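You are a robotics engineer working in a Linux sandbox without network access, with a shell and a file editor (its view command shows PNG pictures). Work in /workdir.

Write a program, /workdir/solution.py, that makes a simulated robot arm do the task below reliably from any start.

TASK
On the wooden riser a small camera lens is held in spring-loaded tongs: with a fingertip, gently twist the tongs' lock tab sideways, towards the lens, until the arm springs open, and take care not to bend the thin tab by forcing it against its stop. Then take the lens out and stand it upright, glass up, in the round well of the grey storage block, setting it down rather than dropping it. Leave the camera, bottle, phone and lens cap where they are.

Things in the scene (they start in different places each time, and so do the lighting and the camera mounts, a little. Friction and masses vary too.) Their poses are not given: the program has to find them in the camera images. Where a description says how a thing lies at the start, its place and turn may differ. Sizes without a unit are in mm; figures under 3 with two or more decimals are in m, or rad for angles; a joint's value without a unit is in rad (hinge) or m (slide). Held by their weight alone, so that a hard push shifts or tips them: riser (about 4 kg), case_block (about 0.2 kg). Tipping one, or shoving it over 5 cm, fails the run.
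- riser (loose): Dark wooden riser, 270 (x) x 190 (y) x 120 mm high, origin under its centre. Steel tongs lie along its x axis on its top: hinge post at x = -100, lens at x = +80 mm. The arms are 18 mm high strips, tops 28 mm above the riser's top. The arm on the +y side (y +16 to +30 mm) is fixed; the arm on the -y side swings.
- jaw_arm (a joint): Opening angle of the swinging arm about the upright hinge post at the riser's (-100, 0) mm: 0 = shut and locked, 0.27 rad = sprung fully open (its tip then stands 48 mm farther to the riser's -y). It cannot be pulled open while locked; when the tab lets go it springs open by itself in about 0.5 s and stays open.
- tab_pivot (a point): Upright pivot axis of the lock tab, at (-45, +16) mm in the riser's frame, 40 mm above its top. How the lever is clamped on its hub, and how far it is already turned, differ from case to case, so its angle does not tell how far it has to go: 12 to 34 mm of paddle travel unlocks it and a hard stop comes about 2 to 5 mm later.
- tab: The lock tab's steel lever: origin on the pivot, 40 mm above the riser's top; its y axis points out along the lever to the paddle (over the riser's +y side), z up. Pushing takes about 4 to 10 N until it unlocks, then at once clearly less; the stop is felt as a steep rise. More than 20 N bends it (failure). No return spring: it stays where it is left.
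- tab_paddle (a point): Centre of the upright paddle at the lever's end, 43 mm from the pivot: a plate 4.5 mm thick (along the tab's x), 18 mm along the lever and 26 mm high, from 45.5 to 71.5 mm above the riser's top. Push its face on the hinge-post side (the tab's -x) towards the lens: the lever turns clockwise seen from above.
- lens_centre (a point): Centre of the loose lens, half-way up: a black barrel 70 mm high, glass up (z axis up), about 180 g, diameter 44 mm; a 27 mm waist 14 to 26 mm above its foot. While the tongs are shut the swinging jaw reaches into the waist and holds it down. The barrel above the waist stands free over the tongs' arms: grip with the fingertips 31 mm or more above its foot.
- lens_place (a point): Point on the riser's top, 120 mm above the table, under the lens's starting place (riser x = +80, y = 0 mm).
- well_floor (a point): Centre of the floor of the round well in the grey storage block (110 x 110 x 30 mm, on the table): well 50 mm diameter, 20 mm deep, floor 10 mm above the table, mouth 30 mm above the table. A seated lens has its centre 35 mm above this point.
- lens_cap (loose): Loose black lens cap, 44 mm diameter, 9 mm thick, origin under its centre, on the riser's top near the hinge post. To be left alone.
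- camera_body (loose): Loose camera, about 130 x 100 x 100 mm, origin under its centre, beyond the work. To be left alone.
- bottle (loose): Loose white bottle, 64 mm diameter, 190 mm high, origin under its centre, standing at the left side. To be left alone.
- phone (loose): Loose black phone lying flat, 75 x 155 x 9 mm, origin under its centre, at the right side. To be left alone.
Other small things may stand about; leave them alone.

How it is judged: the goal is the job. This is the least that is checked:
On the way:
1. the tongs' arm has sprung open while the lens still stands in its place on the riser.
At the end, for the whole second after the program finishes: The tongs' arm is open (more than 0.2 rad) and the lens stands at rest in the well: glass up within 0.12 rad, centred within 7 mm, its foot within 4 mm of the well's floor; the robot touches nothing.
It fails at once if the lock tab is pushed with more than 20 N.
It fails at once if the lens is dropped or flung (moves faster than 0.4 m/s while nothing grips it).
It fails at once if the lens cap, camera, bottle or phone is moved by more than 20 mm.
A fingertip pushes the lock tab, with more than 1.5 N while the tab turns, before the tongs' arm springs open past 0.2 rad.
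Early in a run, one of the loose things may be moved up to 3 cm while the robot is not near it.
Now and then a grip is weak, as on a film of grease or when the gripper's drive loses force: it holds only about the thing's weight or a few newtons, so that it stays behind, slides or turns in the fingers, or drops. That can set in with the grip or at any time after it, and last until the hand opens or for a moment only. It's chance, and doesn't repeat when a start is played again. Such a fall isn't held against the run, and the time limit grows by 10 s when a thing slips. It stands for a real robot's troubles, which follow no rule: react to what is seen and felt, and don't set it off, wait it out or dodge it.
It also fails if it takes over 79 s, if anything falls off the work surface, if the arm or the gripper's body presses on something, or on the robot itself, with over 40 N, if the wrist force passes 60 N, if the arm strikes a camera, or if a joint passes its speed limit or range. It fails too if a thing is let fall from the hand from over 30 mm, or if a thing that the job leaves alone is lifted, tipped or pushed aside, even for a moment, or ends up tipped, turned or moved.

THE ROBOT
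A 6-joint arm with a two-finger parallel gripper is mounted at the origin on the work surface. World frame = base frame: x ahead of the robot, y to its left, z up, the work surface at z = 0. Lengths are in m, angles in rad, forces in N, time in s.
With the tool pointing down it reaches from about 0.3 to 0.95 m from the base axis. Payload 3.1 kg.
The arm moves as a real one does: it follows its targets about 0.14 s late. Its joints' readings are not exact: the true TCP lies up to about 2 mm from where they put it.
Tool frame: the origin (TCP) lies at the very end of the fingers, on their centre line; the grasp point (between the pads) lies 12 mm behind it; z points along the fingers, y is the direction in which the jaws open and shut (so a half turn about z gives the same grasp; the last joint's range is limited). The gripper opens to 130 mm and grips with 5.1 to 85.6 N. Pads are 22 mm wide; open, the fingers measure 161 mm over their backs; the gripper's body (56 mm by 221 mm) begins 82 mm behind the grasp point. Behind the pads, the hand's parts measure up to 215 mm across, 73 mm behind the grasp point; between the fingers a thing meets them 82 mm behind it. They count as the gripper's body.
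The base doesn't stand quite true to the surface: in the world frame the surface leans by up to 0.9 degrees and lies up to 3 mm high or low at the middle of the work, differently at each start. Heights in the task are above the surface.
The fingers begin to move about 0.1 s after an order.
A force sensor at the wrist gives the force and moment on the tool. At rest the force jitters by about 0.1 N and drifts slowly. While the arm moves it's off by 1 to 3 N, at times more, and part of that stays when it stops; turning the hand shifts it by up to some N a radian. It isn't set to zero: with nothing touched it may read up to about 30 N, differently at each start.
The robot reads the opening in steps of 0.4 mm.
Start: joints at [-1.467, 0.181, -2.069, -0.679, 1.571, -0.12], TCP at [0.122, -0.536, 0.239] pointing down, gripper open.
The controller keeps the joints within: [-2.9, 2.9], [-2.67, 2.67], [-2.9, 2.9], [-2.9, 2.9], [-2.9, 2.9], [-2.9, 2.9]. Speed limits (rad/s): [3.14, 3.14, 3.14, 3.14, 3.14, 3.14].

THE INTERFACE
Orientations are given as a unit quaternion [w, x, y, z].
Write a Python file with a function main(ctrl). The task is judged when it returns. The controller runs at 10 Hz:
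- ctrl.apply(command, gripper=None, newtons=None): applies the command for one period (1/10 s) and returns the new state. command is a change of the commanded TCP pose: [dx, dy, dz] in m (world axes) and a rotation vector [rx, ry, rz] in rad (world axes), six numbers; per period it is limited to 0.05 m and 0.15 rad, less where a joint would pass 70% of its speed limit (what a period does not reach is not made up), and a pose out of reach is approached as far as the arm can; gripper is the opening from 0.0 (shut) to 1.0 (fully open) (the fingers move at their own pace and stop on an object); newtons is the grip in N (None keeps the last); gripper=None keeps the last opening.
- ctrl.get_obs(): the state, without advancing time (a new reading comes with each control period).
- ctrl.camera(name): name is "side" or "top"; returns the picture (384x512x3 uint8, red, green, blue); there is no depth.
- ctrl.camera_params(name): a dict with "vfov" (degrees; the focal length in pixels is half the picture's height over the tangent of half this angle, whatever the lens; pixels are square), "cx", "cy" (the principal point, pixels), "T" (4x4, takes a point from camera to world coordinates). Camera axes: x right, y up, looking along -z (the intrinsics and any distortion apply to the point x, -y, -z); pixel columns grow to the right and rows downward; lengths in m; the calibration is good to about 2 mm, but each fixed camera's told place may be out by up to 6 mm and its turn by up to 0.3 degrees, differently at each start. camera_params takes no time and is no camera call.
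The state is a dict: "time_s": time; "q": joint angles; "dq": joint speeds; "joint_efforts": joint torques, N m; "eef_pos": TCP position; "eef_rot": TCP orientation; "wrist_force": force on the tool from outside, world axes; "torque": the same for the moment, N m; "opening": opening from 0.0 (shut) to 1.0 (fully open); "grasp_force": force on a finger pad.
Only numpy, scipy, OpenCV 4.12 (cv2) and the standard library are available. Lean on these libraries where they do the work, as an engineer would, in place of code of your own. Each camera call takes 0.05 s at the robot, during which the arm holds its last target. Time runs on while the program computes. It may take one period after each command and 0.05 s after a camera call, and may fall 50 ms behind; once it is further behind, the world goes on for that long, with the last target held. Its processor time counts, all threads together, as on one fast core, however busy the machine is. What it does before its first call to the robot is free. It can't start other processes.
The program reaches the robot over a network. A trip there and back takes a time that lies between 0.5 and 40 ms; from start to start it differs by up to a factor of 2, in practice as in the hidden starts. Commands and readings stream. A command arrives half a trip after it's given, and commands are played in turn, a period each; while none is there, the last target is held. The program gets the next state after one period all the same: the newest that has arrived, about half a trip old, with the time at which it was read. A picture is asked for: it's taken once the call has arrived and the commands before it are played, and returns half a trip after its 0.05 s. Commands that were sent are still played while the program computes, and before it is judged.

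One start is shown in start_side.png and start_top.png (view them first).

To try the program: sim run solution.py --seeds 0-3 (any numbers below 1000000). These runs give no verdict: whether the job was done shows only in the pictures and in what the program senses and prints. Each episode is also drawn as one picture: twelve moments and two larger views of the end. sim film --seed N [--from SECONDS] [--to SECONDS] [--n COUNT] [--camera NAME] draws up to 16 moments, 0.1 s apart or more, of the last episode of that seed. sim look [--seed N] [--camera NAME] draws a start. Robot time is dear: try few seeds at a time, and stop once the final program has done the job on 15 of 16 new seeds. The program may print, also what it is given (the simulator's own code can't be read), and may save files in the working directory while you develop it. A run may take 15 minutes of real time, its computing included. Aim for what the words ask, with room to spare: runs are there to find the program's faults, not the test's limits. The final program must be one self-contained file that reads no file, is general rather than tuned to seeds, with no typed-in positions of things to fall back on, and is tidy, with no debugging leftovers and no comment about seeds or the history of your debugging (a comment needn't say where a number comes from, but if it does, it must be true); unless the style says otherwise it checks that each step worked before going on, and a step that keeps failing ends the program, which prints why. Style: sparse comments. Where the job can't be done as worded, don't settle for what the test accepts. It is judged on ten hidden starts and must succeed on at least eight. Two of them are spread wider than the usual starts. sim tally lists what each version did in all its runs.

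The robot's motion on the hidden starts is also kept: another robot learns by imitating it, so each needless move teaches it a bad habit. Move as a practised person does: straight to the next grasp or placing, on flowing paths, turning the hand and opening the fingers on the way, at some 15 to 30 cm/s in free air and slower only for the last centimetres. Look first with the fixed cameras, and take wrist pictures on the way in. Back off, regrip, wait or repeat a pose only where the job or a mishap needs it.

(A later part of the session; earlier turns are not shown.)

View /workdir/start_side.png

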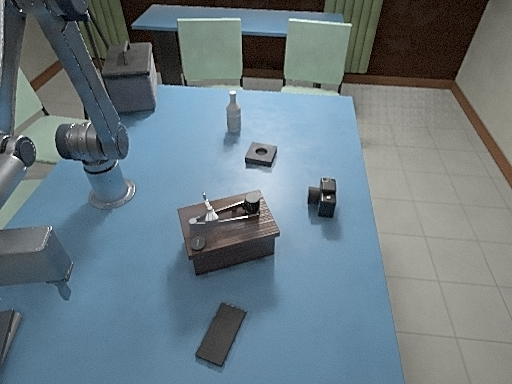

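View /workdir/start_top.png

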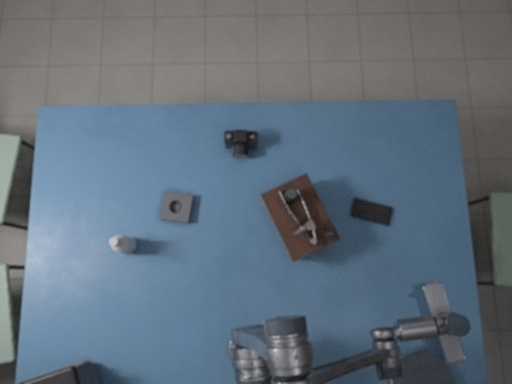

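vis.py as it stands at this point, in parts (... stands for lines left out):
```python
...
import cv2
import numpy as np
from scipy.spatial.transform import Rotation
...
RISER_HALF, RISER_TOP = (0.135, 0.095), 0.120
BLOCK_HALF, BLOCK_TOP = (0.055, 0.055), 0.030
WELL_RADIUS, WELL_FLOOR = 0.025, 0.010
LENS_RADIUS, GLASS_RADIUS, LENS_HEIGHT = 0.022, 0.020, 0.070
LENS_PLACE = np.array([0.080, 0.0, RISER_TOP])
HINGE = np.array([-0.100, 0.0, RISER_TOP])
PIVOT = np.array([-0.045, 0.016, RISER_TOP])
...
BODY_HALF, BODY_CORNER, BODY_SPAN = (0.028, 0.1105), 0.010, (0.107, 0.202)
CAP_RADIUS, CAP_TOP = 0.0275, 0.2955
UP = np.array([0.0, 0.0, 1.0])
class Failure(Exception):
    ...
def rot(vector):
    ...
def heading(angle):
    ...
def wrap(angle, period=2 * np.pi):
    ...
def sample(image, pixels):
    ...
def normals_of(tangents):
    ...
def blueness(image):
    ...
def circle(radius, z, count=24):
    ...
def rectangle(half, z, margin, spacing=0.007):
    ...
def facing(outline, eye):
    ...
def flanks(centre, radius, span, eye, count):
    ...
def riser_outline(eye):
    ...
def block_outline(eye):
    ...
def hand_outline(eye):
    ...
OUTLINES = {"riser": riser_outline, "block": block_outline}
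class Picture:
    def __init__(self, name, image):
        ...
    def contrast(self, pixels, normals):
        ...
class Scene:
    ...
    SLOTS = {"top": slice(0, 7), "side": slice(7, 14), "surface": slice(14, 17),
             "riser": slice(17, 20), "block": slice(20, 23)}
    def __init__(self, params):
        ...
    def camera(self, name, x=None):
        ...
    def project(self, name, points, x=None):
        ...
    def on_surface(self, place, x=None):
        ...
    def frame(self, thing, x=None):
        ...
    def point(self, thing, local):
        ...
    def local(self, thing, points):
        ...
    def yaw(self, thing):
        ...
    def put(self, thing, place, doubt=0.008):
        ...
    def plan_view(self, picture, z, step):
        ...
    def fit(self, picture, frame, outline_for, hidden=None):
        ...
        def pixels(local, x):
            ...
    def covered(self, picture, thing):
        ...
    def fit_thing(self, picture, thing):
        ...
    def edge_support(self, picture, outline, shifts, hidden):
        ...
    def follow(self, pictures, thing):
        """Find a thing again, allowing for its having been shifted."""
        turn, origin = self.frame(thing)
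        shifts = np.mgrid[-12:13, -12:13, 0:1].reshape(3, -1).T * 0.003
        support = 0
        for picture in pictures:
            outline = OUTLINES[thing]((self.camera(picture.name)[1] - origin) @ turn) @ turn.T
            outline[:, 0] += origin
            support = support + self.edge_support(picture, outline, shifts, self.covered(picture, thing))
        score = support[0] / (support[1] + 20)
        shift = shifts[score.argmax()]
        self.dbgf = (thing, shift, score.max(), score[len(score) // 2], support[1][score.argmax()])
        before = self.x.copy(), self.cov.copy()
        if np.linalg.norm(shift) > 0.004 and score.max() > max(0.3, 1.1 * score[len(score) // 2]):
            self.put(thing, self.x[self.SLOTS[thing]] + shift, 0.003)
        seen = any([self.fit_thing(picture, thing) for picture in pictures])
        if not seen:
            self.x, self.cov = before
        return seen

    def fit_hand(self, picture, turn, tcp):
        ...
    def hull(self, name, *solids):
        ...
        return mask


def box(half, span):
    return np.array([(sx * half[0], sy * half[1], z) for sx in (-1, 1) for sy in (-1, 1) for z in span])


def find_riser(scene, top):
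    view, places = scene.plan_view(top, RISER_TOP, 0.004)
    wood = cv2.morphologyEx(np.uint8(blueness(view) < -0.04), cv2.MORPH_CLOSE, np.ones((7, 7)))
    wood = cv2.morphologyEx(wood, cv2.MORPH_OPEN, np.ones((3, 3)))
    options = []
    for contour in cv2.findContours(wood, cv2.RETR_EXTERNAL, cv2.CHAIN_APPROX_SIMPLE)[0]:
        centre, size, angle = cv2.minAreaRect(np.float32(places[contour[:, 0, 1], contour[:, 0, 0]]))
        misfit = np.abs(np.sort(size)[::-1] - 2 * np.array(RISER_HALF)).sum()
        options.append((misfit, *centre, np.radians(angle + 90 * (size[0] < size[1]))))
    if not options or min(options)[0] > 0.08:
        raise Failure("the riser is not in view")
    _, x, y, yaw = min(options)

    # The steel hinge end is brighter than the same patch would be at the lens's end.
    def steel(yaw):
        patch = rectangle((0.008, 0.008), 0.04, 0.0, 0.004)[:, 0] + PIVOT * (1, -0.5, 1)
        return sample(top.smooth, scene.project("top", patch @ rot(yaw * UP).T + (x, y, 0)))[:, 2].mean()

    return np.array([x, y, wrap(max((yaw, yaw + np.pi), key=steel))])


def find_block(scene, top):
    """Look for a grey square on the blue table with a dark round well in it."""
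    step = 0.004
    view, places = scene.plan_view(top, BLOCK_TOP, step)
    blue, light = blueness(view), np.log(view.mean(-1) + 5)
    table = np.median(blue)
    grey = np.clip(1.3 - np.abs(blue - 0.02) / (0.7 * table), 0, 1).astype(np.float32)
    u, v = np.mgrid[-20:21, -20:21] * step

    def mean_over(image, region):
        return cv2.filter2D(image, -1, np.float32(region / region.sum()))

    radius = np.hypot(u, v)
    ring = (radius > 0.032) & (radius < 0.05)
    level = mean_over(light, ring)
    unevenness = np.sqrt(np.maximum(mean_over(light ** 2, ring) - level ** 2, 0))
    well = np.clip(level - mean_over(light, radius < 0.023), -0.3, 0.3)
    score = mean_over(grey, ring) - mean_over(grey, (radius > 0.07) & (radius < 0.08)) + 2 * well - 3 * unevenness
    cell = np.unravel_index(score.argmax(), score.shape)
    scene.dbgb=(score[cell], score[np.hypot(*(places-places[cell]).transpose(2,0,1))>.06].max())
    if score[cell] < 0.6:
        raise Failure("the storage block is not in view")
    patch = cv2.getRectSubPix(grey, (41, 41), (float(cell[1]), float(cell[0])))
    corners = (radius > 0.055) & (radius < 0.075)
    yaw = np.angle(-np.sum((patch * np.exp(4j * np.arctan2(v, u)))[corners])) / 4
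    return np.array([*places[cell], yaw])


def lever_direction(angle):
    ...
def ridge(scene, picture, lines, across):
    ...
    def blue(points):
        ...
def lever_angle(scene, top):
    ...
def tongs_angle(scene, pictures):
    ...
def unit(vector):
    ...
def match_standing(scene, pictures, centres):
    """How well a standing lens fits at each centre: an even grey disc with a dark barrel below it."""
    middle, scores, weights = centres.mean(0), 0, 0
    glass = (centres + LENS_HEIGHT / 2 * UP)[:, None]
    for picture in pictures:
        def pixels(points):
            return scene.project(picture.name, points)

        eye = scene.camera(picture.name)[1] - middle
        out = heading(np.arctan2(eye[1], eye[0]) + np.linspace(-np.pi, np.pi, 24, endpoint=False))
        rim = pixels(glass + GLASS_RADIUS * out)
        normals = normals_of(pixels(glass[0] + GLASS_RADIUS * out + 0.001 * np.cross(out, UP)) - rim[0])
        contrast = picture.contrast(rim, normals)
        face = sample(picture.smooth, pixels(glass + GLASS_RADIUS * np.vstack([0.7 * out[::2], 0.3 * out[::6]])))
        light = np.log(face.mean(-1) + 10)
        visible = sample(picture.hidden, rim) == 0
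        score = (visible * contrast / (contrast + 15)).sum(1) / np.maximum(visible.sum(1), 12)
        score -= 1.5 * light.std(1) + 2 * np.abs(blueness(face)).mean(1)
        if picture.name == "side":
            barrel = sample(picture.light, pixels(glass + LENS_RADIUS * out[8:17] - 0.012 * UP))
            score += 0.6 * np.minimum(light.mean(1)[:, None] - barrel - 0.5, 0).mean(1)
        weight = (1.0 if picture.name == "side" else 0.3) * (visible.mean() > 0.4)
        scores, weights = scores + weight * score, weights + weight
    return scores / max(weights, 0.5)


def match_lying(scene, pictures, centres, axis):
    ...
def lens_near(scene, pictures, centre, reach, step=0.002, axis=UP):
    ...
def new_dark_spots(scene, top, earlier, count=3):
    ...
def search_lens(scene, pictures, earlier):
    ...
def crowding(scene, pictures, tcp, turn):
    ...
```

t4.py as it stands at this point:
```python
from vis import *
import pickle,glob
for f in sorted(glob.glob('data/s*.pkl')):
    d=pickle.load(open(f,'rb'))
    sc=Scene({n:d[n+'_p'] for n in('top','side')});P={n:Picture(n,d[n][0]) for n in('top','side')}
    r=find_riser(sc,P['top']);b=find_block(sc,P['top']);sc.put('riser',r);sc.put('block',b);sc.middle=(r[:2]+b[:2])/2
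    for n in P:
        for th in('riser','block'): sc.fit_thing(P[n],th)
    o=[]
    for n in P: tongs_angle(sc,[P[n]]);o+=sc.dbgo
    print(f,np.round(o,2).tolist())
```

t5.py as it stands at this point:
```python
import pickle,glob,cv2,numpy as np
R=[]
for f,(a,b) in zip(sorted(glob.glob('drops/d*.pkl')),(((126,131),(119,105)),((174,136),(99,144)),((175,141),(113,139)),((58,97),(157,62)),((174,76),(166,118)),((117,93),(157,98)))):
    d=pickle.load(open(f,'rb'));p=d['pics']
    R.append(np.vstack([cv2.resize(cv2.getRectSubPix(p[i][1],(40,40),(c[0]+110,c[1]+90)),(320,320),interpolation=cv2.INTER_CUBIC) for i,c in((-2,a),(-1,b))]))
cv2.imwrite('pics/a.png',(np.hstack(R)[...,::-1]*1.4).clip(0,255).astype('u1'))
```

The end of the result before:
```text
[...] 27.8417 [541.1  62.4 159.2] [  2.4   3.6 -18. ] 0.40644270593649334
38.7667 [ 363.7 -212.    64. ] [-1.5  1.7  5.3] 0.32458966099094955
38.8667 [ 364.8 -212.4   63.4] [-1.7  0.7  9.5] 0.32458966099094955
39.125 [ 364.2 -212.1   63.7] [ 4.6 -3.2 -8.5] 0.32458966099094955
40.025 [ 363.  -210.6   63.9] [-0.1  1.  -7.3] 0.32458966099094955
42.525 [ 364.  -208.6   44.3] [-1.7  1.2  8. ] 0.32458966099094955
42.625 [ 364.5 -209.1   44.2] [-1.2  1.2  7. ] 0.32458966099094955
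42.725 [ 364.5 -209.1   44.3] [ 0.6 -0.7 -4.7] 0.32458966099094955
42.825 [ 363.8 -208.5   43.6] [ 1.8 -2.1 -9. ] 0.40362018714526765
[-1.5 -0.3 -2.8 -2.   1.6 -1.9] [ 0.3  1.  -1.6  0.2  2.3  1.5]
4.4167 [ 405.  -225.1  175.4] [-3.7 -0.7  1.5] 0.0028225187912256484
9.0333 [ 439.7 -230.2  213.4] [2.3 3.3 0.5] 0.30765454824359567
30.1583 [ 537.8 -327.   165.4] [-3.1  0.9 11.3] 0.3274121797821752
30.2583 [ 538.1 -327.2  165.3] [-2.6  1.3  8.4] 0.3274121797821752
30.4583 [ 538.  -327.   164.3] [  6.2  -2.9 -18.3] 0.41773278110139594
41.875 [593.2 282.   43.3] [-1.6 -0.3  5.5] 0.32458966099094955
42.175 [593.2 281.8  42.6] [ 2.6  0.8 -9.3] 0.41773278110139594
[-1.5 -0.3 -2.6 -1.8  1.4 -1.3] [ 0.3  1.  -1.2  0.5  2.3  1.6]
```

```bash
cd /workdir; python3 - <<'E'
s=open('vis.py').read()
i=s.index('def find_riser');j=s.index('    # The steel hinge end')
s=s[:i]+'''def mean_over(image, region):
    return cv2.filter2D(image, -1, np.float32(region / region.sum()))


def find_riser(scene, top):
    """Look for a brown rectangle of the riser's size."""
    step = 0.005
    view, places = scene.plan_view(top, RISER_TOP, step)
    wood = np.clip((0.1 - blueness(view)) / 0.18, 0, 1)
    offsets = np.mgrid[-38:39, -38:39, 0:1].transpose(1, 2, 3, 0)[:, :, 0] * step

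    def best_at(yaw):
        beyond = (np.abs(offsets @ rot(yaw * UP))[..., :2] - RISER_HALF).max(-1)
        inside, border = np.clip(0.5 - beyond / step, 0, 1), np.abs(beyond - 0.012) < 0.01
        score = cv2.filter2D(wood, -1, np.float32(inside / inside.sum() - 0.5 * border / border.sum()))
        return score.max(), *places.reshape(-1, 2)[score.argmax()], yaw

    yaw = max(map(best_at, np.radians(np.arange(0, 180, 10))))[3]
    score, x, y, yaw = max(map(best_at, yaw + np.radians(np.arange(-6, 7, 1.5))))
    scene.dbgr = score  #DBG
    if score < 0.5:
        raise Failure("the riser is not in view")

'''+s[j:]
s=s.replace('''    def mean_over(image, region):
        return cv2.filter2D(image, -1, np.float32(region / region.sum()))

    radius''','    radius')
s=s.replace("    scene.dbgb=(score[cell], score[np.hypot(*(places-places[cell]).transpose(2,0,1))>.06].max())","    s2=score*(np.hypot(*(places-places[cell]).transpose(2,0,1))>.06);scene.dbgb=(score[cell], s2.max(), *places.reshape(-1,2)[s2.argmax()])  #DBG")
s=s.replace("(visible.mean() > 0.4)","(visible.mean(1) > 0.4)").replace("scores / max(weights, 0.5)","scores / np.maximum(weights, 0.5)").replace("max(0.3, 1.1 *","max(0.25, 1.15 *")
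open('vis.py','w').write(s)
E
mkdir -p looks; time (for s in $(seq 100 159); do sim look --seed $s --camera top >/dev/null; mv pics/look_$s*.png looks/$s.png; done); ls looks | wc -l
cat > t8.py <<'E'
from vis import *
import pickle,glob,time
D=[pickle.load(open(f,'rb')) for f in sorted(glob.glob('data/s*.pkl'))]
T=np.mean([d['top_p']['T'] for d in D],0);T[:3,:3]=Rotation.from_matrix(T[:3,:3]).as_matrix();p=dict(D[0]['top_p'],T=T)
L=[(f's{i}',d['top_p'],d['top'][0]) for i,d in enumerate(D)]+[(f,p,cv2.imread(f)[...,::-1].copy()) for f in sorted(glob.glob('looks/*'))]
ims=[]
for f,p,im in L:
    sc=Scene({'top':p});P=Picture('top',im);t=time.process_time()
    try: r=find_riser(sc,P);b=find_block(sc,P)
    except Failure as e: print(f,e,sc.dbgr,getattr(sc,'dbgb',0));continue
    sc.put('riser',r);sc.put('block',b);ok=[(sc.fit_thing(P,k),round(float(sc.dbg[1]),2)) for k in('riser','block')]
    print(f,'%.2f'%sc.dbgr,np.round(sc.dbgb,2),r.round(2),b[:2].round(2),ok,'%.0f %.2f'%(np.degrees(lever_angle(sc,P)),time.process_time()-t))
    im=im.copy()
    for k,q in(('riser',PIVOT),('block',UP*.03)):cv2.circle(im,np.int32(sc.project('top',sc.point(k,q))),3,(255,255,0),-1)
    ims.append(cv2.resize(im[90:300,80:430],None,fx=.75,fy=.75))
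ims=ims[18:];ims+=[ims[0]*0]*(-len(ims)%7)
cv2.imwrite('pics/a.png',np.vstack([np.hstack(ims[i:i+7]) for i in range(0,len(ims),7)])[...,::-1])
E
OMP_NUM_THREADS=1 python3 t8.py
```

View /workdir/pics/a.png

```text
0
s0 0.87 [ 1.39  0.53  0.79 -0.  ] [ 0.54  0.13 -0.65] [ 0.57 -0.21] [(True, 0.92), (True, 0.86)] 5 0.13
s1 0.82 [1.34 0.38 0.75 0.  ] [ 0.53 -0.09  0.32] [0.52 0.22] [(True, 0.84), (True, 0.97)] 6 0.13
s2 0.86 [ 0.96  0.67  0.78 -0.04] [ 0.55  0.16 -0.5 ] [ 0.56 -0.1 ] [(True, 0.94), (True, 0.76)] 30 0.16
s3 0.86 [ 1.35  0.72  0.2  -0.7 ] [ 0.54 -0.15  0.  ] [0.57 0.21] [(True, 0.74), (True, 0.92)] 18 0.15
s4 0.84 [ 1.37  0.63  0.35 -0.2 ] [ 0.49  0.29 -0.27] [ 0.57 -0.22] [(True, 0.95), (True, 0.85)] 18 0.16
s5 0.83 [1.29 0.53 0.8  0.  ] [ 0.54 -0.27 -0.43] [0.61 0.21] [(True, 0.97), (True, 0.73)] 10 0.15
s6 0.77 [ 1.37  0.47  0.35 -0.21] [ 0.53  0.29 -0.15] [ 0.66 -0.22] [(True, 0.95), (True, 0.83)] 24 0.15
s7 0.88 [1.25 0.48 0.74 0.03] [ 0.54 -0.24 -0.5 ] [0.41 0.29] [(True, 0.95), (True, 0.92)] 5 0.15
s8 0.86 [1.38 0.59 0.77 0.01] [0.5  0.27 0.7 ] [ 0.45 -0.1 ] [(True, 0.89), (True, 0.87)] 6 0.15
s9 0.86 [ 1.37  0.45  0.2  -0.69] [ 0.48 -0.27 -0.23] [0.66 0.09] [(True, 0.89), (True, 0.9)] 6 0.14
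s10 0.72 [ 1.42  0.53  0.78 -0.03] [ 0.49  0.09 -0.82] [ 0.46 -0.25] [(True, 0.93), (True, 0.77)] 13 0.15
s11 0.85 [ 1.4   0.4   0.2  -0.61] [ 0.47  0.11 -0.52] [ 0.36 -0.24] [(True, 0.96), (True, 0.67)] 9 0.12
s12 0.82 [ 1.31  0.46  0.2  -0.61] [ 0.46 -0.29 -0.3 ] [0.61 0.28] [(True, 0.98), (True, 0.93)] 20 0.12
s13 0.80 [ 1.26  0.43  0.62 -0.15] [ 0.55 -0.15  0.15] [0.66 0.3 ] [(True, 0.91), (True, 0.71)] 6 0.12
s14 0.82 [ 1.32  0.5   0.2  -0.69] [ 0.5  -0.13  0.23] [0.62 0.24] [(True, 0.97), (True, 0.97)] 29 0.11
s15 0.74 [ 1.41  0.44  0.76 -0.05] [ 0.5   0.13 -0.82] [ 0.46 -0.33] [(True, 0.88), (True, 0.79)] 9 0.11
s16 0.88 [ 1.37  0.49  0.35 -0.21] [ 0.63 -0.13  0.17] [0.49 0.07] [(True, 0.88), (True, 0.73)] 3 0.12
s17 0.79 [ 1.4   0.47  0.73 -0.08] [ 0.54  0.12 -0.15] [ 0.48 -0.16] [(True, 0.91), (True, 0.72)] 5 0.11
mv: cannot stat 'pics/look_100*.png': No such file or directory
mv: cannot stat 'pics/look_101*.png': No such file or directory
mv: cannot stat 'pics/look_102*.png': No such file or directory
mv: cannot stat 'pics/look_103*.png': No such file or directory
mv: cannot stat 'pics/look_104*.png': No such file or directory
mv: cannot stat 'pics/look_105*.png': No such file or directory
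mv: cannot stat 'pics/look_106*.png': No such file or directory
mv: cannot stat 'pics/look_107*.png': No such file or directory
mv: cannot stat 'pics/look_108*.png': No such file or directory
mv: cannot stat 'pics/look_109*.png': No such file or directory
mv: cannot stat 'pics/look_110*.png': No such file or directory
mv: cannot stat 'pics/look_111*.png': No such file or directory
mv: cannot stat 'pics/look_112*.png': No such file or directory
mv: cannot stat 'pics/look_113*.png': No such file or directory
mv: cannot stat 'pics/look_114*.png': No such file or directory
mv: cannot stat 'pics/look_115*.png': No such file or directory
mv: cannot stat 'pics/look_116*.png': No such file or directory
mv: cannot stat 'pics/look_117*.png': No such file or directory
mv: cannot stat 'pics/look_118*.png': No such file or directory
mv: cannot stat 'pics/look_119*.png': No such file or directory
mv: cannot stat 'pics/look_120*.png': No such file or directory
mv: cannot stat 'pics/look_121*.png': No such file or directory
mv: cannot stat 'pics/look_122*.png': No such file or directory
mv: cannot stat 'pics/look_123*.png': No such file or directory
mv: cannot stat 'pics/look_124*.png': No such file or directory
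mv: cannot stat 'pics/look_125*.png': No such file or directory
mv: cannot stat 'pics/look_126*.png': No such file or directory
mv: cannot stat 'pics/look_127*.png': No such file or directory
mv: cannot stat 'pics/look_128*.png': No such file or directory
mv: cannot stat 'pics/look_129*.png': No such file or directory
mv: cannot stat 'pics/look_130*.png': No such file or directory
mv: cannot stat 'pics/look_131*.png': No such file or directory
mv: cannot stat 'pics/look_132*.png': No such file or directory
mv: cannot stat 'pics/look_133*.png': No such file or directory
mv: cannot stat 'pics/look_134*.png': No such file or directory
mv: cannot stat 'pics/look_135*.png': No such file or directory
mv: cannot stat 'pics/look_136*.png': No such file or directory
mv: cannot stat 'pics/look_137*.png': No such file or directory
mv: cannot stat 'pics/look_138*.png': No such file or directory
mv: cannot stat 'pics/look_139*.png': No such file or directory
mv: cannot stat 'pics/look_140*.png': No such file or directory
mv: cannot stat 'pics/look_141*.png': No such file or directory
mv: cannot stat 'pics/look_142*.png': No such file or directory
mv: cannot stat 'pics/look_143*.png': No such file or directory
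mv: cannot stat 'pics/look_144*.png': No such file or directory
mv: cannot stat 'pics/look_145*.png': No such file or directory
mv: cannot stat 'pics/look_146*.png': No such file or directory
mv: cannot stat 'pics/look_147*.png': No such file or directory
mv: cannot stat 'pics/look_148*.png': No such file or directory
mv: cannot stat 'pics/look_149*.png': No such file or directory
mv: cannot stat 'pics/look_150*.png': No such file or directory
mv: cannot stat 'pics/look_151*.png': No such file or directory
mv: cannot stat 'pics/look_152*.png': No such file or directory
mv: cannot stat 'pics/look_153*.png': No such file or directory
mv: cannot stat 'pics/look_154*.png': No such file or directory
mv: cannot stat 'pics/look_155*.png': No such file or directory
mv: cannot stat 'pics/look_156*.png': No such file or directory
mv: cannot stat 'pics/look_157*.png': No such file or directory
mv: cannot stat 'pics/look_158*.png': No such file or directory
mv: cannot stat 'pics/look_159*.png': No such file or directory

real	2m23.848s
user	0m2.442s
sys	0m0.704s
Traceback (most recent call last):
  File "/workdir/t8.py", line 16, in <module>
    ims=ims[18:];ims+=[ims[0]*0]*(-len(ims)%7)
                       ~~~^^^
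IndexError: list index out of range
```

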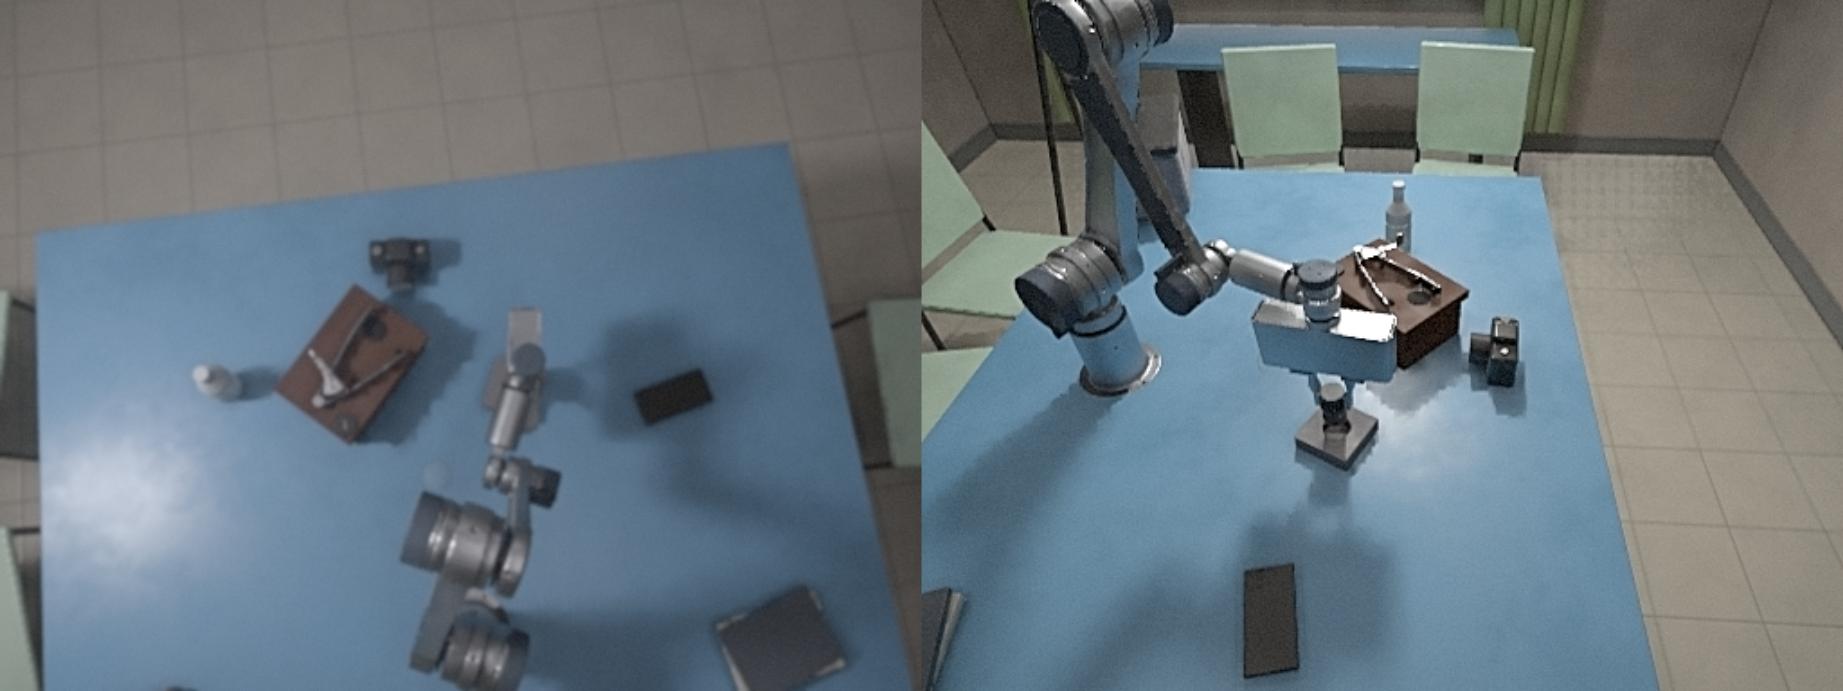

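```bash
cd /workdir; ls pics | grep look | head -3; for f in pics/look*top*; do mv $f looks/; done;  OMP_NUM_THREADS=1 python3 t8.py | tail -n +19
```

View /workdir/pics/a.png

```text
look_1.png
look_10.png
look_11.png
mv: cannot stat 'pics/look*top*': No such file or directory
Traceback (most recent call last):
  File "/workdir/t8.py", line 16, in <module>
    ims=ims[18:];ims+=[ims[0]*0]*(-len(ims)%7)
                       ~~~^^^
IndexError: list index out of range
```

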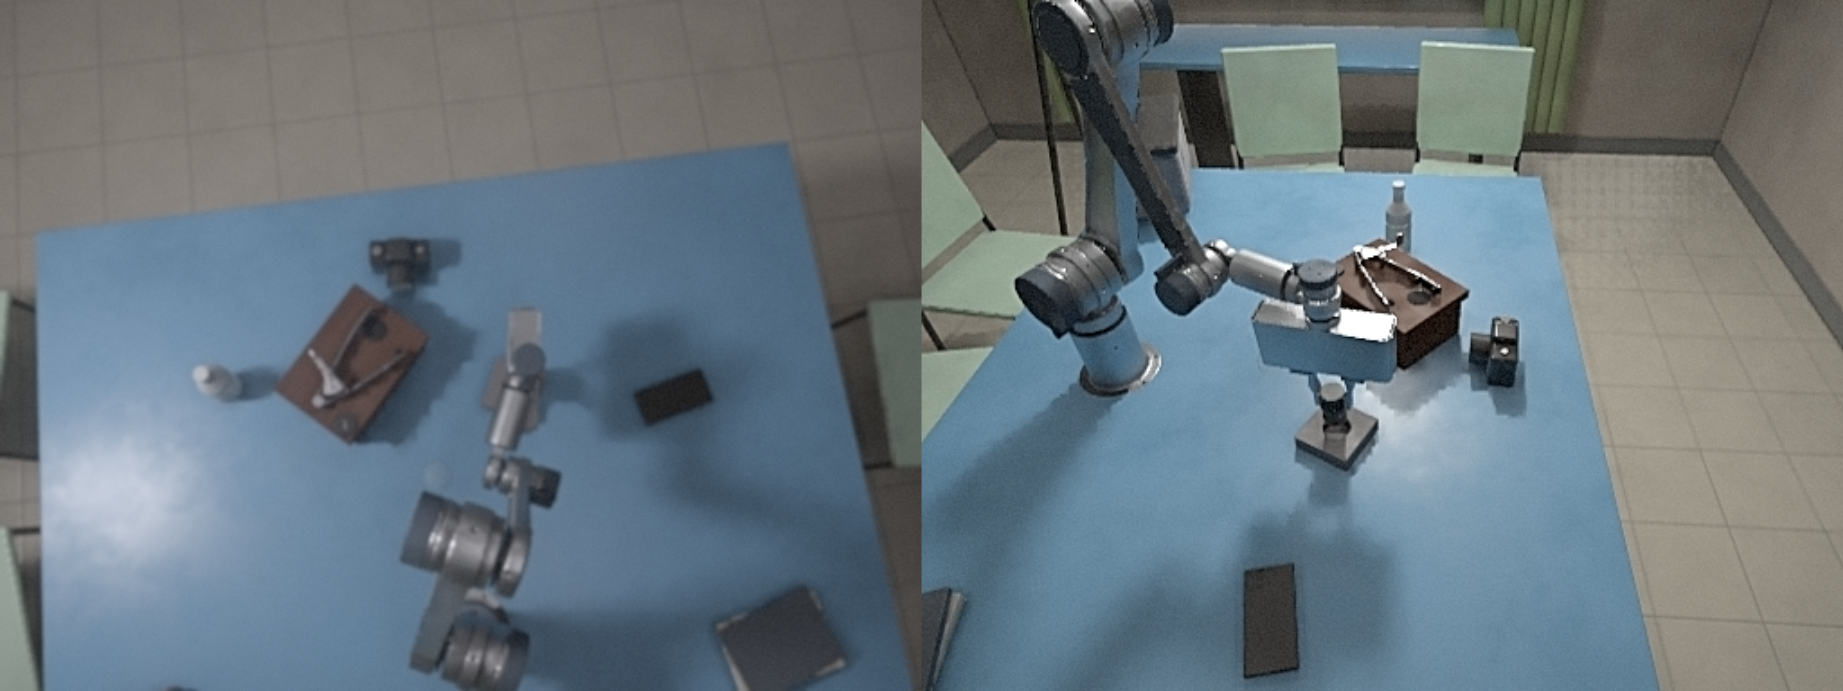

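```bash
cd /workdir; for i in $(seq 2 61); do mv pics/look_$i.png looks/$((98+i)).png; done;  OMP_NUM_THREADS=1 python3 t8.py | tail -n +19
```

View /workdir/pics/a.png

```text
looks/100.png 0.69 [ 1.3   0.79  0.36 -0.19] [ 0.42  0.29 -0.6 ] [ 0.58 -0.16] [(True, 0.92), (True, 0.79)] 26 0.17
looks/101.png 0.86 [ 1.32  0.49  0.35 -0.2 ] [ 0.61 -0.13  0.08] [0.56 0.07] [(True, 0.85), (True, 0.71)] -6 0.17
looks/102.png 0.80 [ 1.36  0.65  0.78 -0.  ] [ 0.54  0.13 -0.7 ] [ 0.46 -0.25] [(True, 0.89), (True, 0.9)] 12 0.15
looks/103.png 0.87 [1.31 0.55 0.79 0.05] [ 0.62 -0.27  0.65] [0.53 0.3 ] [(True, 0.96), (True, 0.96)] 36 0.11
looks/104.png 0.87 [ 1.39  0.54  0.35 -0.19] [ 0.6   0.21 -0.43] [ 0.6  -0.26] [(True, 0.92), (True, 0.65)] 0 0.11
looks/105.png 0.84 [ 1.39  0.56  0.74 -0.04] [ 0.58  0.24 -0.12] [ 0.54 -0.3 ] [(True, 0.85), (True, 0.86)] 8 0.12
looks/106.png 0.84 [ 1.35  0.34  0.21 -0.68] [ 0.51 -0.13 -0.12] [0.56 0.2 ] [(True, 0.93), (True, 0.96)] 4 0.12
looks/107.png 0.87 [ 1.3   0.54  0.77 -0.06] [0.56 0.32 0.4 ] [ 0.46 -0.3 ] [(True, 0.82), (True, 0.7)] 7 0.12
looks/108.png 0.84 [ 1.44  0.49  0.72 -0.04] [ 0.48  0.22 -0.47] [ 0.48 -0.25] [(True, 0.9), (True, 0.83)] 16 0.12
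looks/109.png 0.80 [ 1.39  0.55  0.25 -0.7 ] [ 0.56 -0.31  0.12] [0.47 0.1 ] [(True, 0.92), (True, 0.63)] -1 0.11
looks/110.png 0.83 [ 1.38  0.55  0.77 -0.04] [ 0.54 -0.08  0.55] [0.46 0.13] [(True, 0.92), (True, 0.93)] -6 0.12
looks/111.png 0.85 [ 1.39  0.56  0.35 -0.21] [0.57 0.08 0.08] [ 0.57 -0.28] [(True, 0.83), (True, 0.66)] 15 0.12
looks/112.png 0.90 [ 1.36  0.59  0.36 -0.19] [ 0.57  0.16 -1.02] [ 0.55 -0.27] [(True, 0.93), (True, 0.74)] 15 0.12
looks/113.png 0.79 [1.44 0.48 1.   0.44] [ 0.61  0.11 -0.35] [ 0.45 -0.26] [(True, 0.85), (True, 0.74)] -6 0.14
looks/114.png 0.87 [ 1.33  0.7   0.2  -0.7 ] [ 0.54 -0.31  0.25] [0.67 0.05] [(True, 0.95), (True, 0.78)] 18 0.18
looks/115.png 0.85 [ 1.37  0.79  0.2  -0.7 ] [ 0.5  -0.32  0.05] [0.6  0.18] [(True, 0.9), (True, 0.87)] 14 0.19
looks/116.png 0.72 [ 1.32  0.71  0.36 -0.21] [0.54 0.23 0.27] [ 0.53 -0.31] [(True, 0.91), (True, 0.63)] 18 0.19
looks/117.png 0.85 [1.38 0.59 0.71 0.01] [0.44 0.28 0.38] [ 0.62 -0.27] [(True, 0.92), (True, 0.91)] 12 0.18
looks/118.png 0.87 [ 1.38  0.65  0.2  -0.7 ] [ 0.53 -0.36 -0.17] [0.58 0.17] [(True, 0.86), (True, 0.87)] 14 0.16
looks/119.png 0.86 [ 1.35  0.64  0.35 -0.22] [ 0.58  0.21 -0.5 ] [ 0.58 -0.33] [(True, 0.9), (True, 0.93)] -4 0.12
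looks/120.png 0.85 [1.39 0.6  0.73 0.01] [0.54 0.24 0.67] [ 0.62 -0.14] [(True, 0.88), (True, 0.91)] 4 0.12
looks/121.png 0.80 [ 1.38  0.45  0.77 -0.03] [0.58 0.12 0.32] [ 0.48 -0.22] [(True, 0.86), (True, 0.77)] 23 0.14
looks/122.png 0.65 [ 1.37  0.65  0.22 -0.7 ] [ 0.52  0.12 -0.5 ] [ 0.6  -0.23] [(True, 0.85), (True, 0.75)] 16 0.14
looks/123.png 0.84 [ 1.35  0.58  0.2  -0.68] [ 0.55 -0.22 -0.12] [0.62 0.12] [(True, 0.89), (True, 0.98)] -6 0.18
looks/124.png 0.87 [ 1.25  0.58  0.33 -0.2 ] [ 0.62 -0.09  0.75] [0.48 0.25] [(True, 0.91), (True, 0.98)] -6 0.18
looks/125.png 0.65 [ 1.37  0.71  0.38 -0.22] [ 0.55  0.24 -0.43] [ 0.62 -0.11] [(True, 0.92), (True, 0.64)] 2 0.17
looks/126.png 0.87 [1.35 0.49 1.   0.65] [0.58 0.25 0.35] [ 0.53 -0.3 ] [(True, 0.94), (True, 0.77)] 11 0.17
looks/127.png 0.76 [ 1.4   0.65  0.2  -0.69] [0.56 0.12 0.5 ] [ 0.58 -0.17] [(True, 0.95), (True, 0.75)] 5 0.18
looks/128.png 0.84 [1.41 0.63 0.78 0.01] [ 0.59 -0.26 -0.25] [0.56 0.12] [(True, 0.97), (True, 0.95)] 20 0.16
looks/129.png 0.85 [ 1.33  0.47  0.76 -0.02] [ 0.53 -0.1   0.82] [0.62 0.27] [(True, 0.94), (True, 0.96)] 18 0.16
looks/130.png 0.83 [1.38 0.42 0.72 0.04] [ 0.52 -0.14  0.23] [0.51 0.17] [(True, 0.82), (True, 0.98)] 8 0.16
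looks/131.png 0.82 [ 1.39  0.59  0.35 -0.2 ] [ 0.46  0.29 -0.52] [ 0.51 -0.2 ] [(True, 0.91), (True, 0.96)] 0 0.18
looks/132.png 0.87 [ 1.36  0.45  0.2  -0.7 ] [ 0.55 -0.14  0.55] [0.47 0.25] [(True, 0.98), (True, 0.79)] 23 0.17
looks/133.png 0.69 [ 1.4   0.67  0.69 -0.12] [ 0.58  0.15 -0.25] [ 0.55 -0.28] [(True, 0.85), (True, 0.75)] 4 0.17
looks/134.png 0.82 [ 1.31  0.56  0.22 -0.7 ] [ 0.59 -0.24  0.3 ] [0.56 0.3 ] [(True, 0.95), (True, 0.99)] 6 0.17
looks/135.png 0.70 [ 1.37  0.66  0.2  -0.7 ] [0.53 0.08 0.38] [ 0.42 -0.2 ] [(True, 0.84), (True, 0.91)] 12 0.19
looks/136.png 0.84 [ 1.37  0.57  0.2  -0.68] [ 0.6   0.08 -0.1 ] [ 0.5  -0.25] [(True, 0.9), (True, 0.78)] 8 0.19
looks/137.png 0.81 [ 1.41  0.69  0.22 -0.7 ] [0.56 0.25 0.67] [ 0.53 -0.32] [(True, 0.96), (True, 0.66)] 4 0.19
looks/138.png 0.69 [1.4  0.52 0.74 0.04] [0.53 0.3  0.55] [ 0.53 -0.1 ] [(True, 0.79), (True, 0.68)] 21 0.19
looks/139.png 0.83 [1.38 0.48 1.   0.6 ] [ 0.61  0.08 -0.35] [ 0.47 -0.28] [(True, 0.94), (True, 0.67)] 8 0.19
looks/140.png 0.85 [1.4  0.53 0.72 0.  ] [ 0.58  0.25 -0.25] [ 0.44 -0.2 ] [(True, 0.9), (True, 0.78)] 10 0.19
looks/141.png 0.86 [1.35 0.57 0.77 0.02] [ 0.52 -0.32 -0.52] [0.66 0.12] [(True, 0.95), (True, 0.9)] 12 0.18
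looks/142.png 0.84 [ 1.19  0.49  0.2  -0.7 ] [ 0.52 -0.25  0.75] [0.41 0.27] [(True, 0.83), (True, 0.8)] 3 0.15
looks/143.png 0.81 [1.29 0.42 1.   0.4 ] [0.6  0.15 0.12] [ 0.52 -0.11] [(True, 0.85), (True, 0.85)] 6 0.12
looks/144.png 0.78 [1.32 0.51 0.73 0.01] [ 0.55 -0.21 -0.65] [0.46 0.14] [(True, 0.89), (True, 0.77)] 7 0.12
looks/145.png 0.85 [ 1.44  0.33  0.74 -0.02] [0.5  0.2  0.05] [ 0.42 -0.3 ] [(True, 0.91), (True, 0.84)] 1 0.12
looks/146.png 0.77 [ 1.39  0.63  0.36 -0.22] [ 0.48  0.15 -0.32] [ 0.62 -0.31] [(True, 0.92), (True, 0.66)] -0 0.13
looks/147.png 0.82 [ 1.4   0.35  0.2  -0.7 ] [ 0.58 -0.12 -0.12] [0.59 0.14] [(True, 0.84), (True, 0.91)] 15 0.14
looks/148.png 0.87 [1.37 0.28 0.39 0.51] [ 0.44 -0.27 -0.08] [0.58 0.16] [(True, 0.92), (True, 0.95)] 18 0.12
looks/149.png 0.83 [ 1.4   0.33  0.76 -0.06] [ 0.57  0.07 -0.17] [ 0.48 -0.16] [(True, 0.87), (True, 0.76)] 2 0.12
looks/150.png 0.85 [1.34 0.6  0.78 0.01] [ 0.6   0.2  -0.05] [ 0.58 -0.25] [(True, 0.82), (True, 0.83)] 23 0.12
looks/151.png 0.68 [ 1.23  0.43  0.67 -0.17] [ 0.54 -0.14  0.32] [0.48 0.07] [(True, 0.9), (True, 0.76)] 19 0.13
looks/152.png 0.83 [ 1.35  0.6   0.82 -0.05] [ 0.53 -0.24 -0.1 ] [0.43 0.13] [(True, 0.97), (True, 0.78)] 16 0.13
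looks/153.png 0.76 [ 1.43  0.65  0.2  -0.7 ] [0.5  0.21 0.79] [ 0.49 -0.2 ] [(True, 0.9), (True, 0.62)] 0 0.13
looks/154.png 0.85 [1.38 0.59 0.74 0.07] [ 0.5   0.22 -0.25] [ 0.49 -0.14] [(True, 0.9), (True, 0.82)] 16 0.14
looks/155.png 0.84 [ 1.45  0.52  0.21 -0.7 ] [ 0.57  0.18 -0.12] [ 0.47 -0.22] [(True, 0.85), (True, 0.77)] 15 0.14
looks/156.png 0.86 [ 1.39  0.47  0.71 -0.02] [ 0.49 -0.25 -0.72] [0.58 0.2 ] [(True, 0.99), (True, 0.96)] -2 0.14
looks/157.png 0.89 [ 1.4   0.44  1.   -0.31] [ 0.54 -0.18 -0.12] [0.51 0.1 ] [(True, 1.0), (True, 0.8)] 22 0.18
looks/158.png 0.69 [ 1.23  0.55  0.34 -0.2 ] [ 0.57 -0.11 -0.03] [0.53 0.24] [(True, 0.9), (True, 0.79)] 2 0.20
looks/159.png 0.86 [ 1.39  0.64  0.74 -0.03] [ 0.57 -0.21 -0.62] [0.43 0.14] [(True, 0.98), (True, 0.93)] 17 0.17
```

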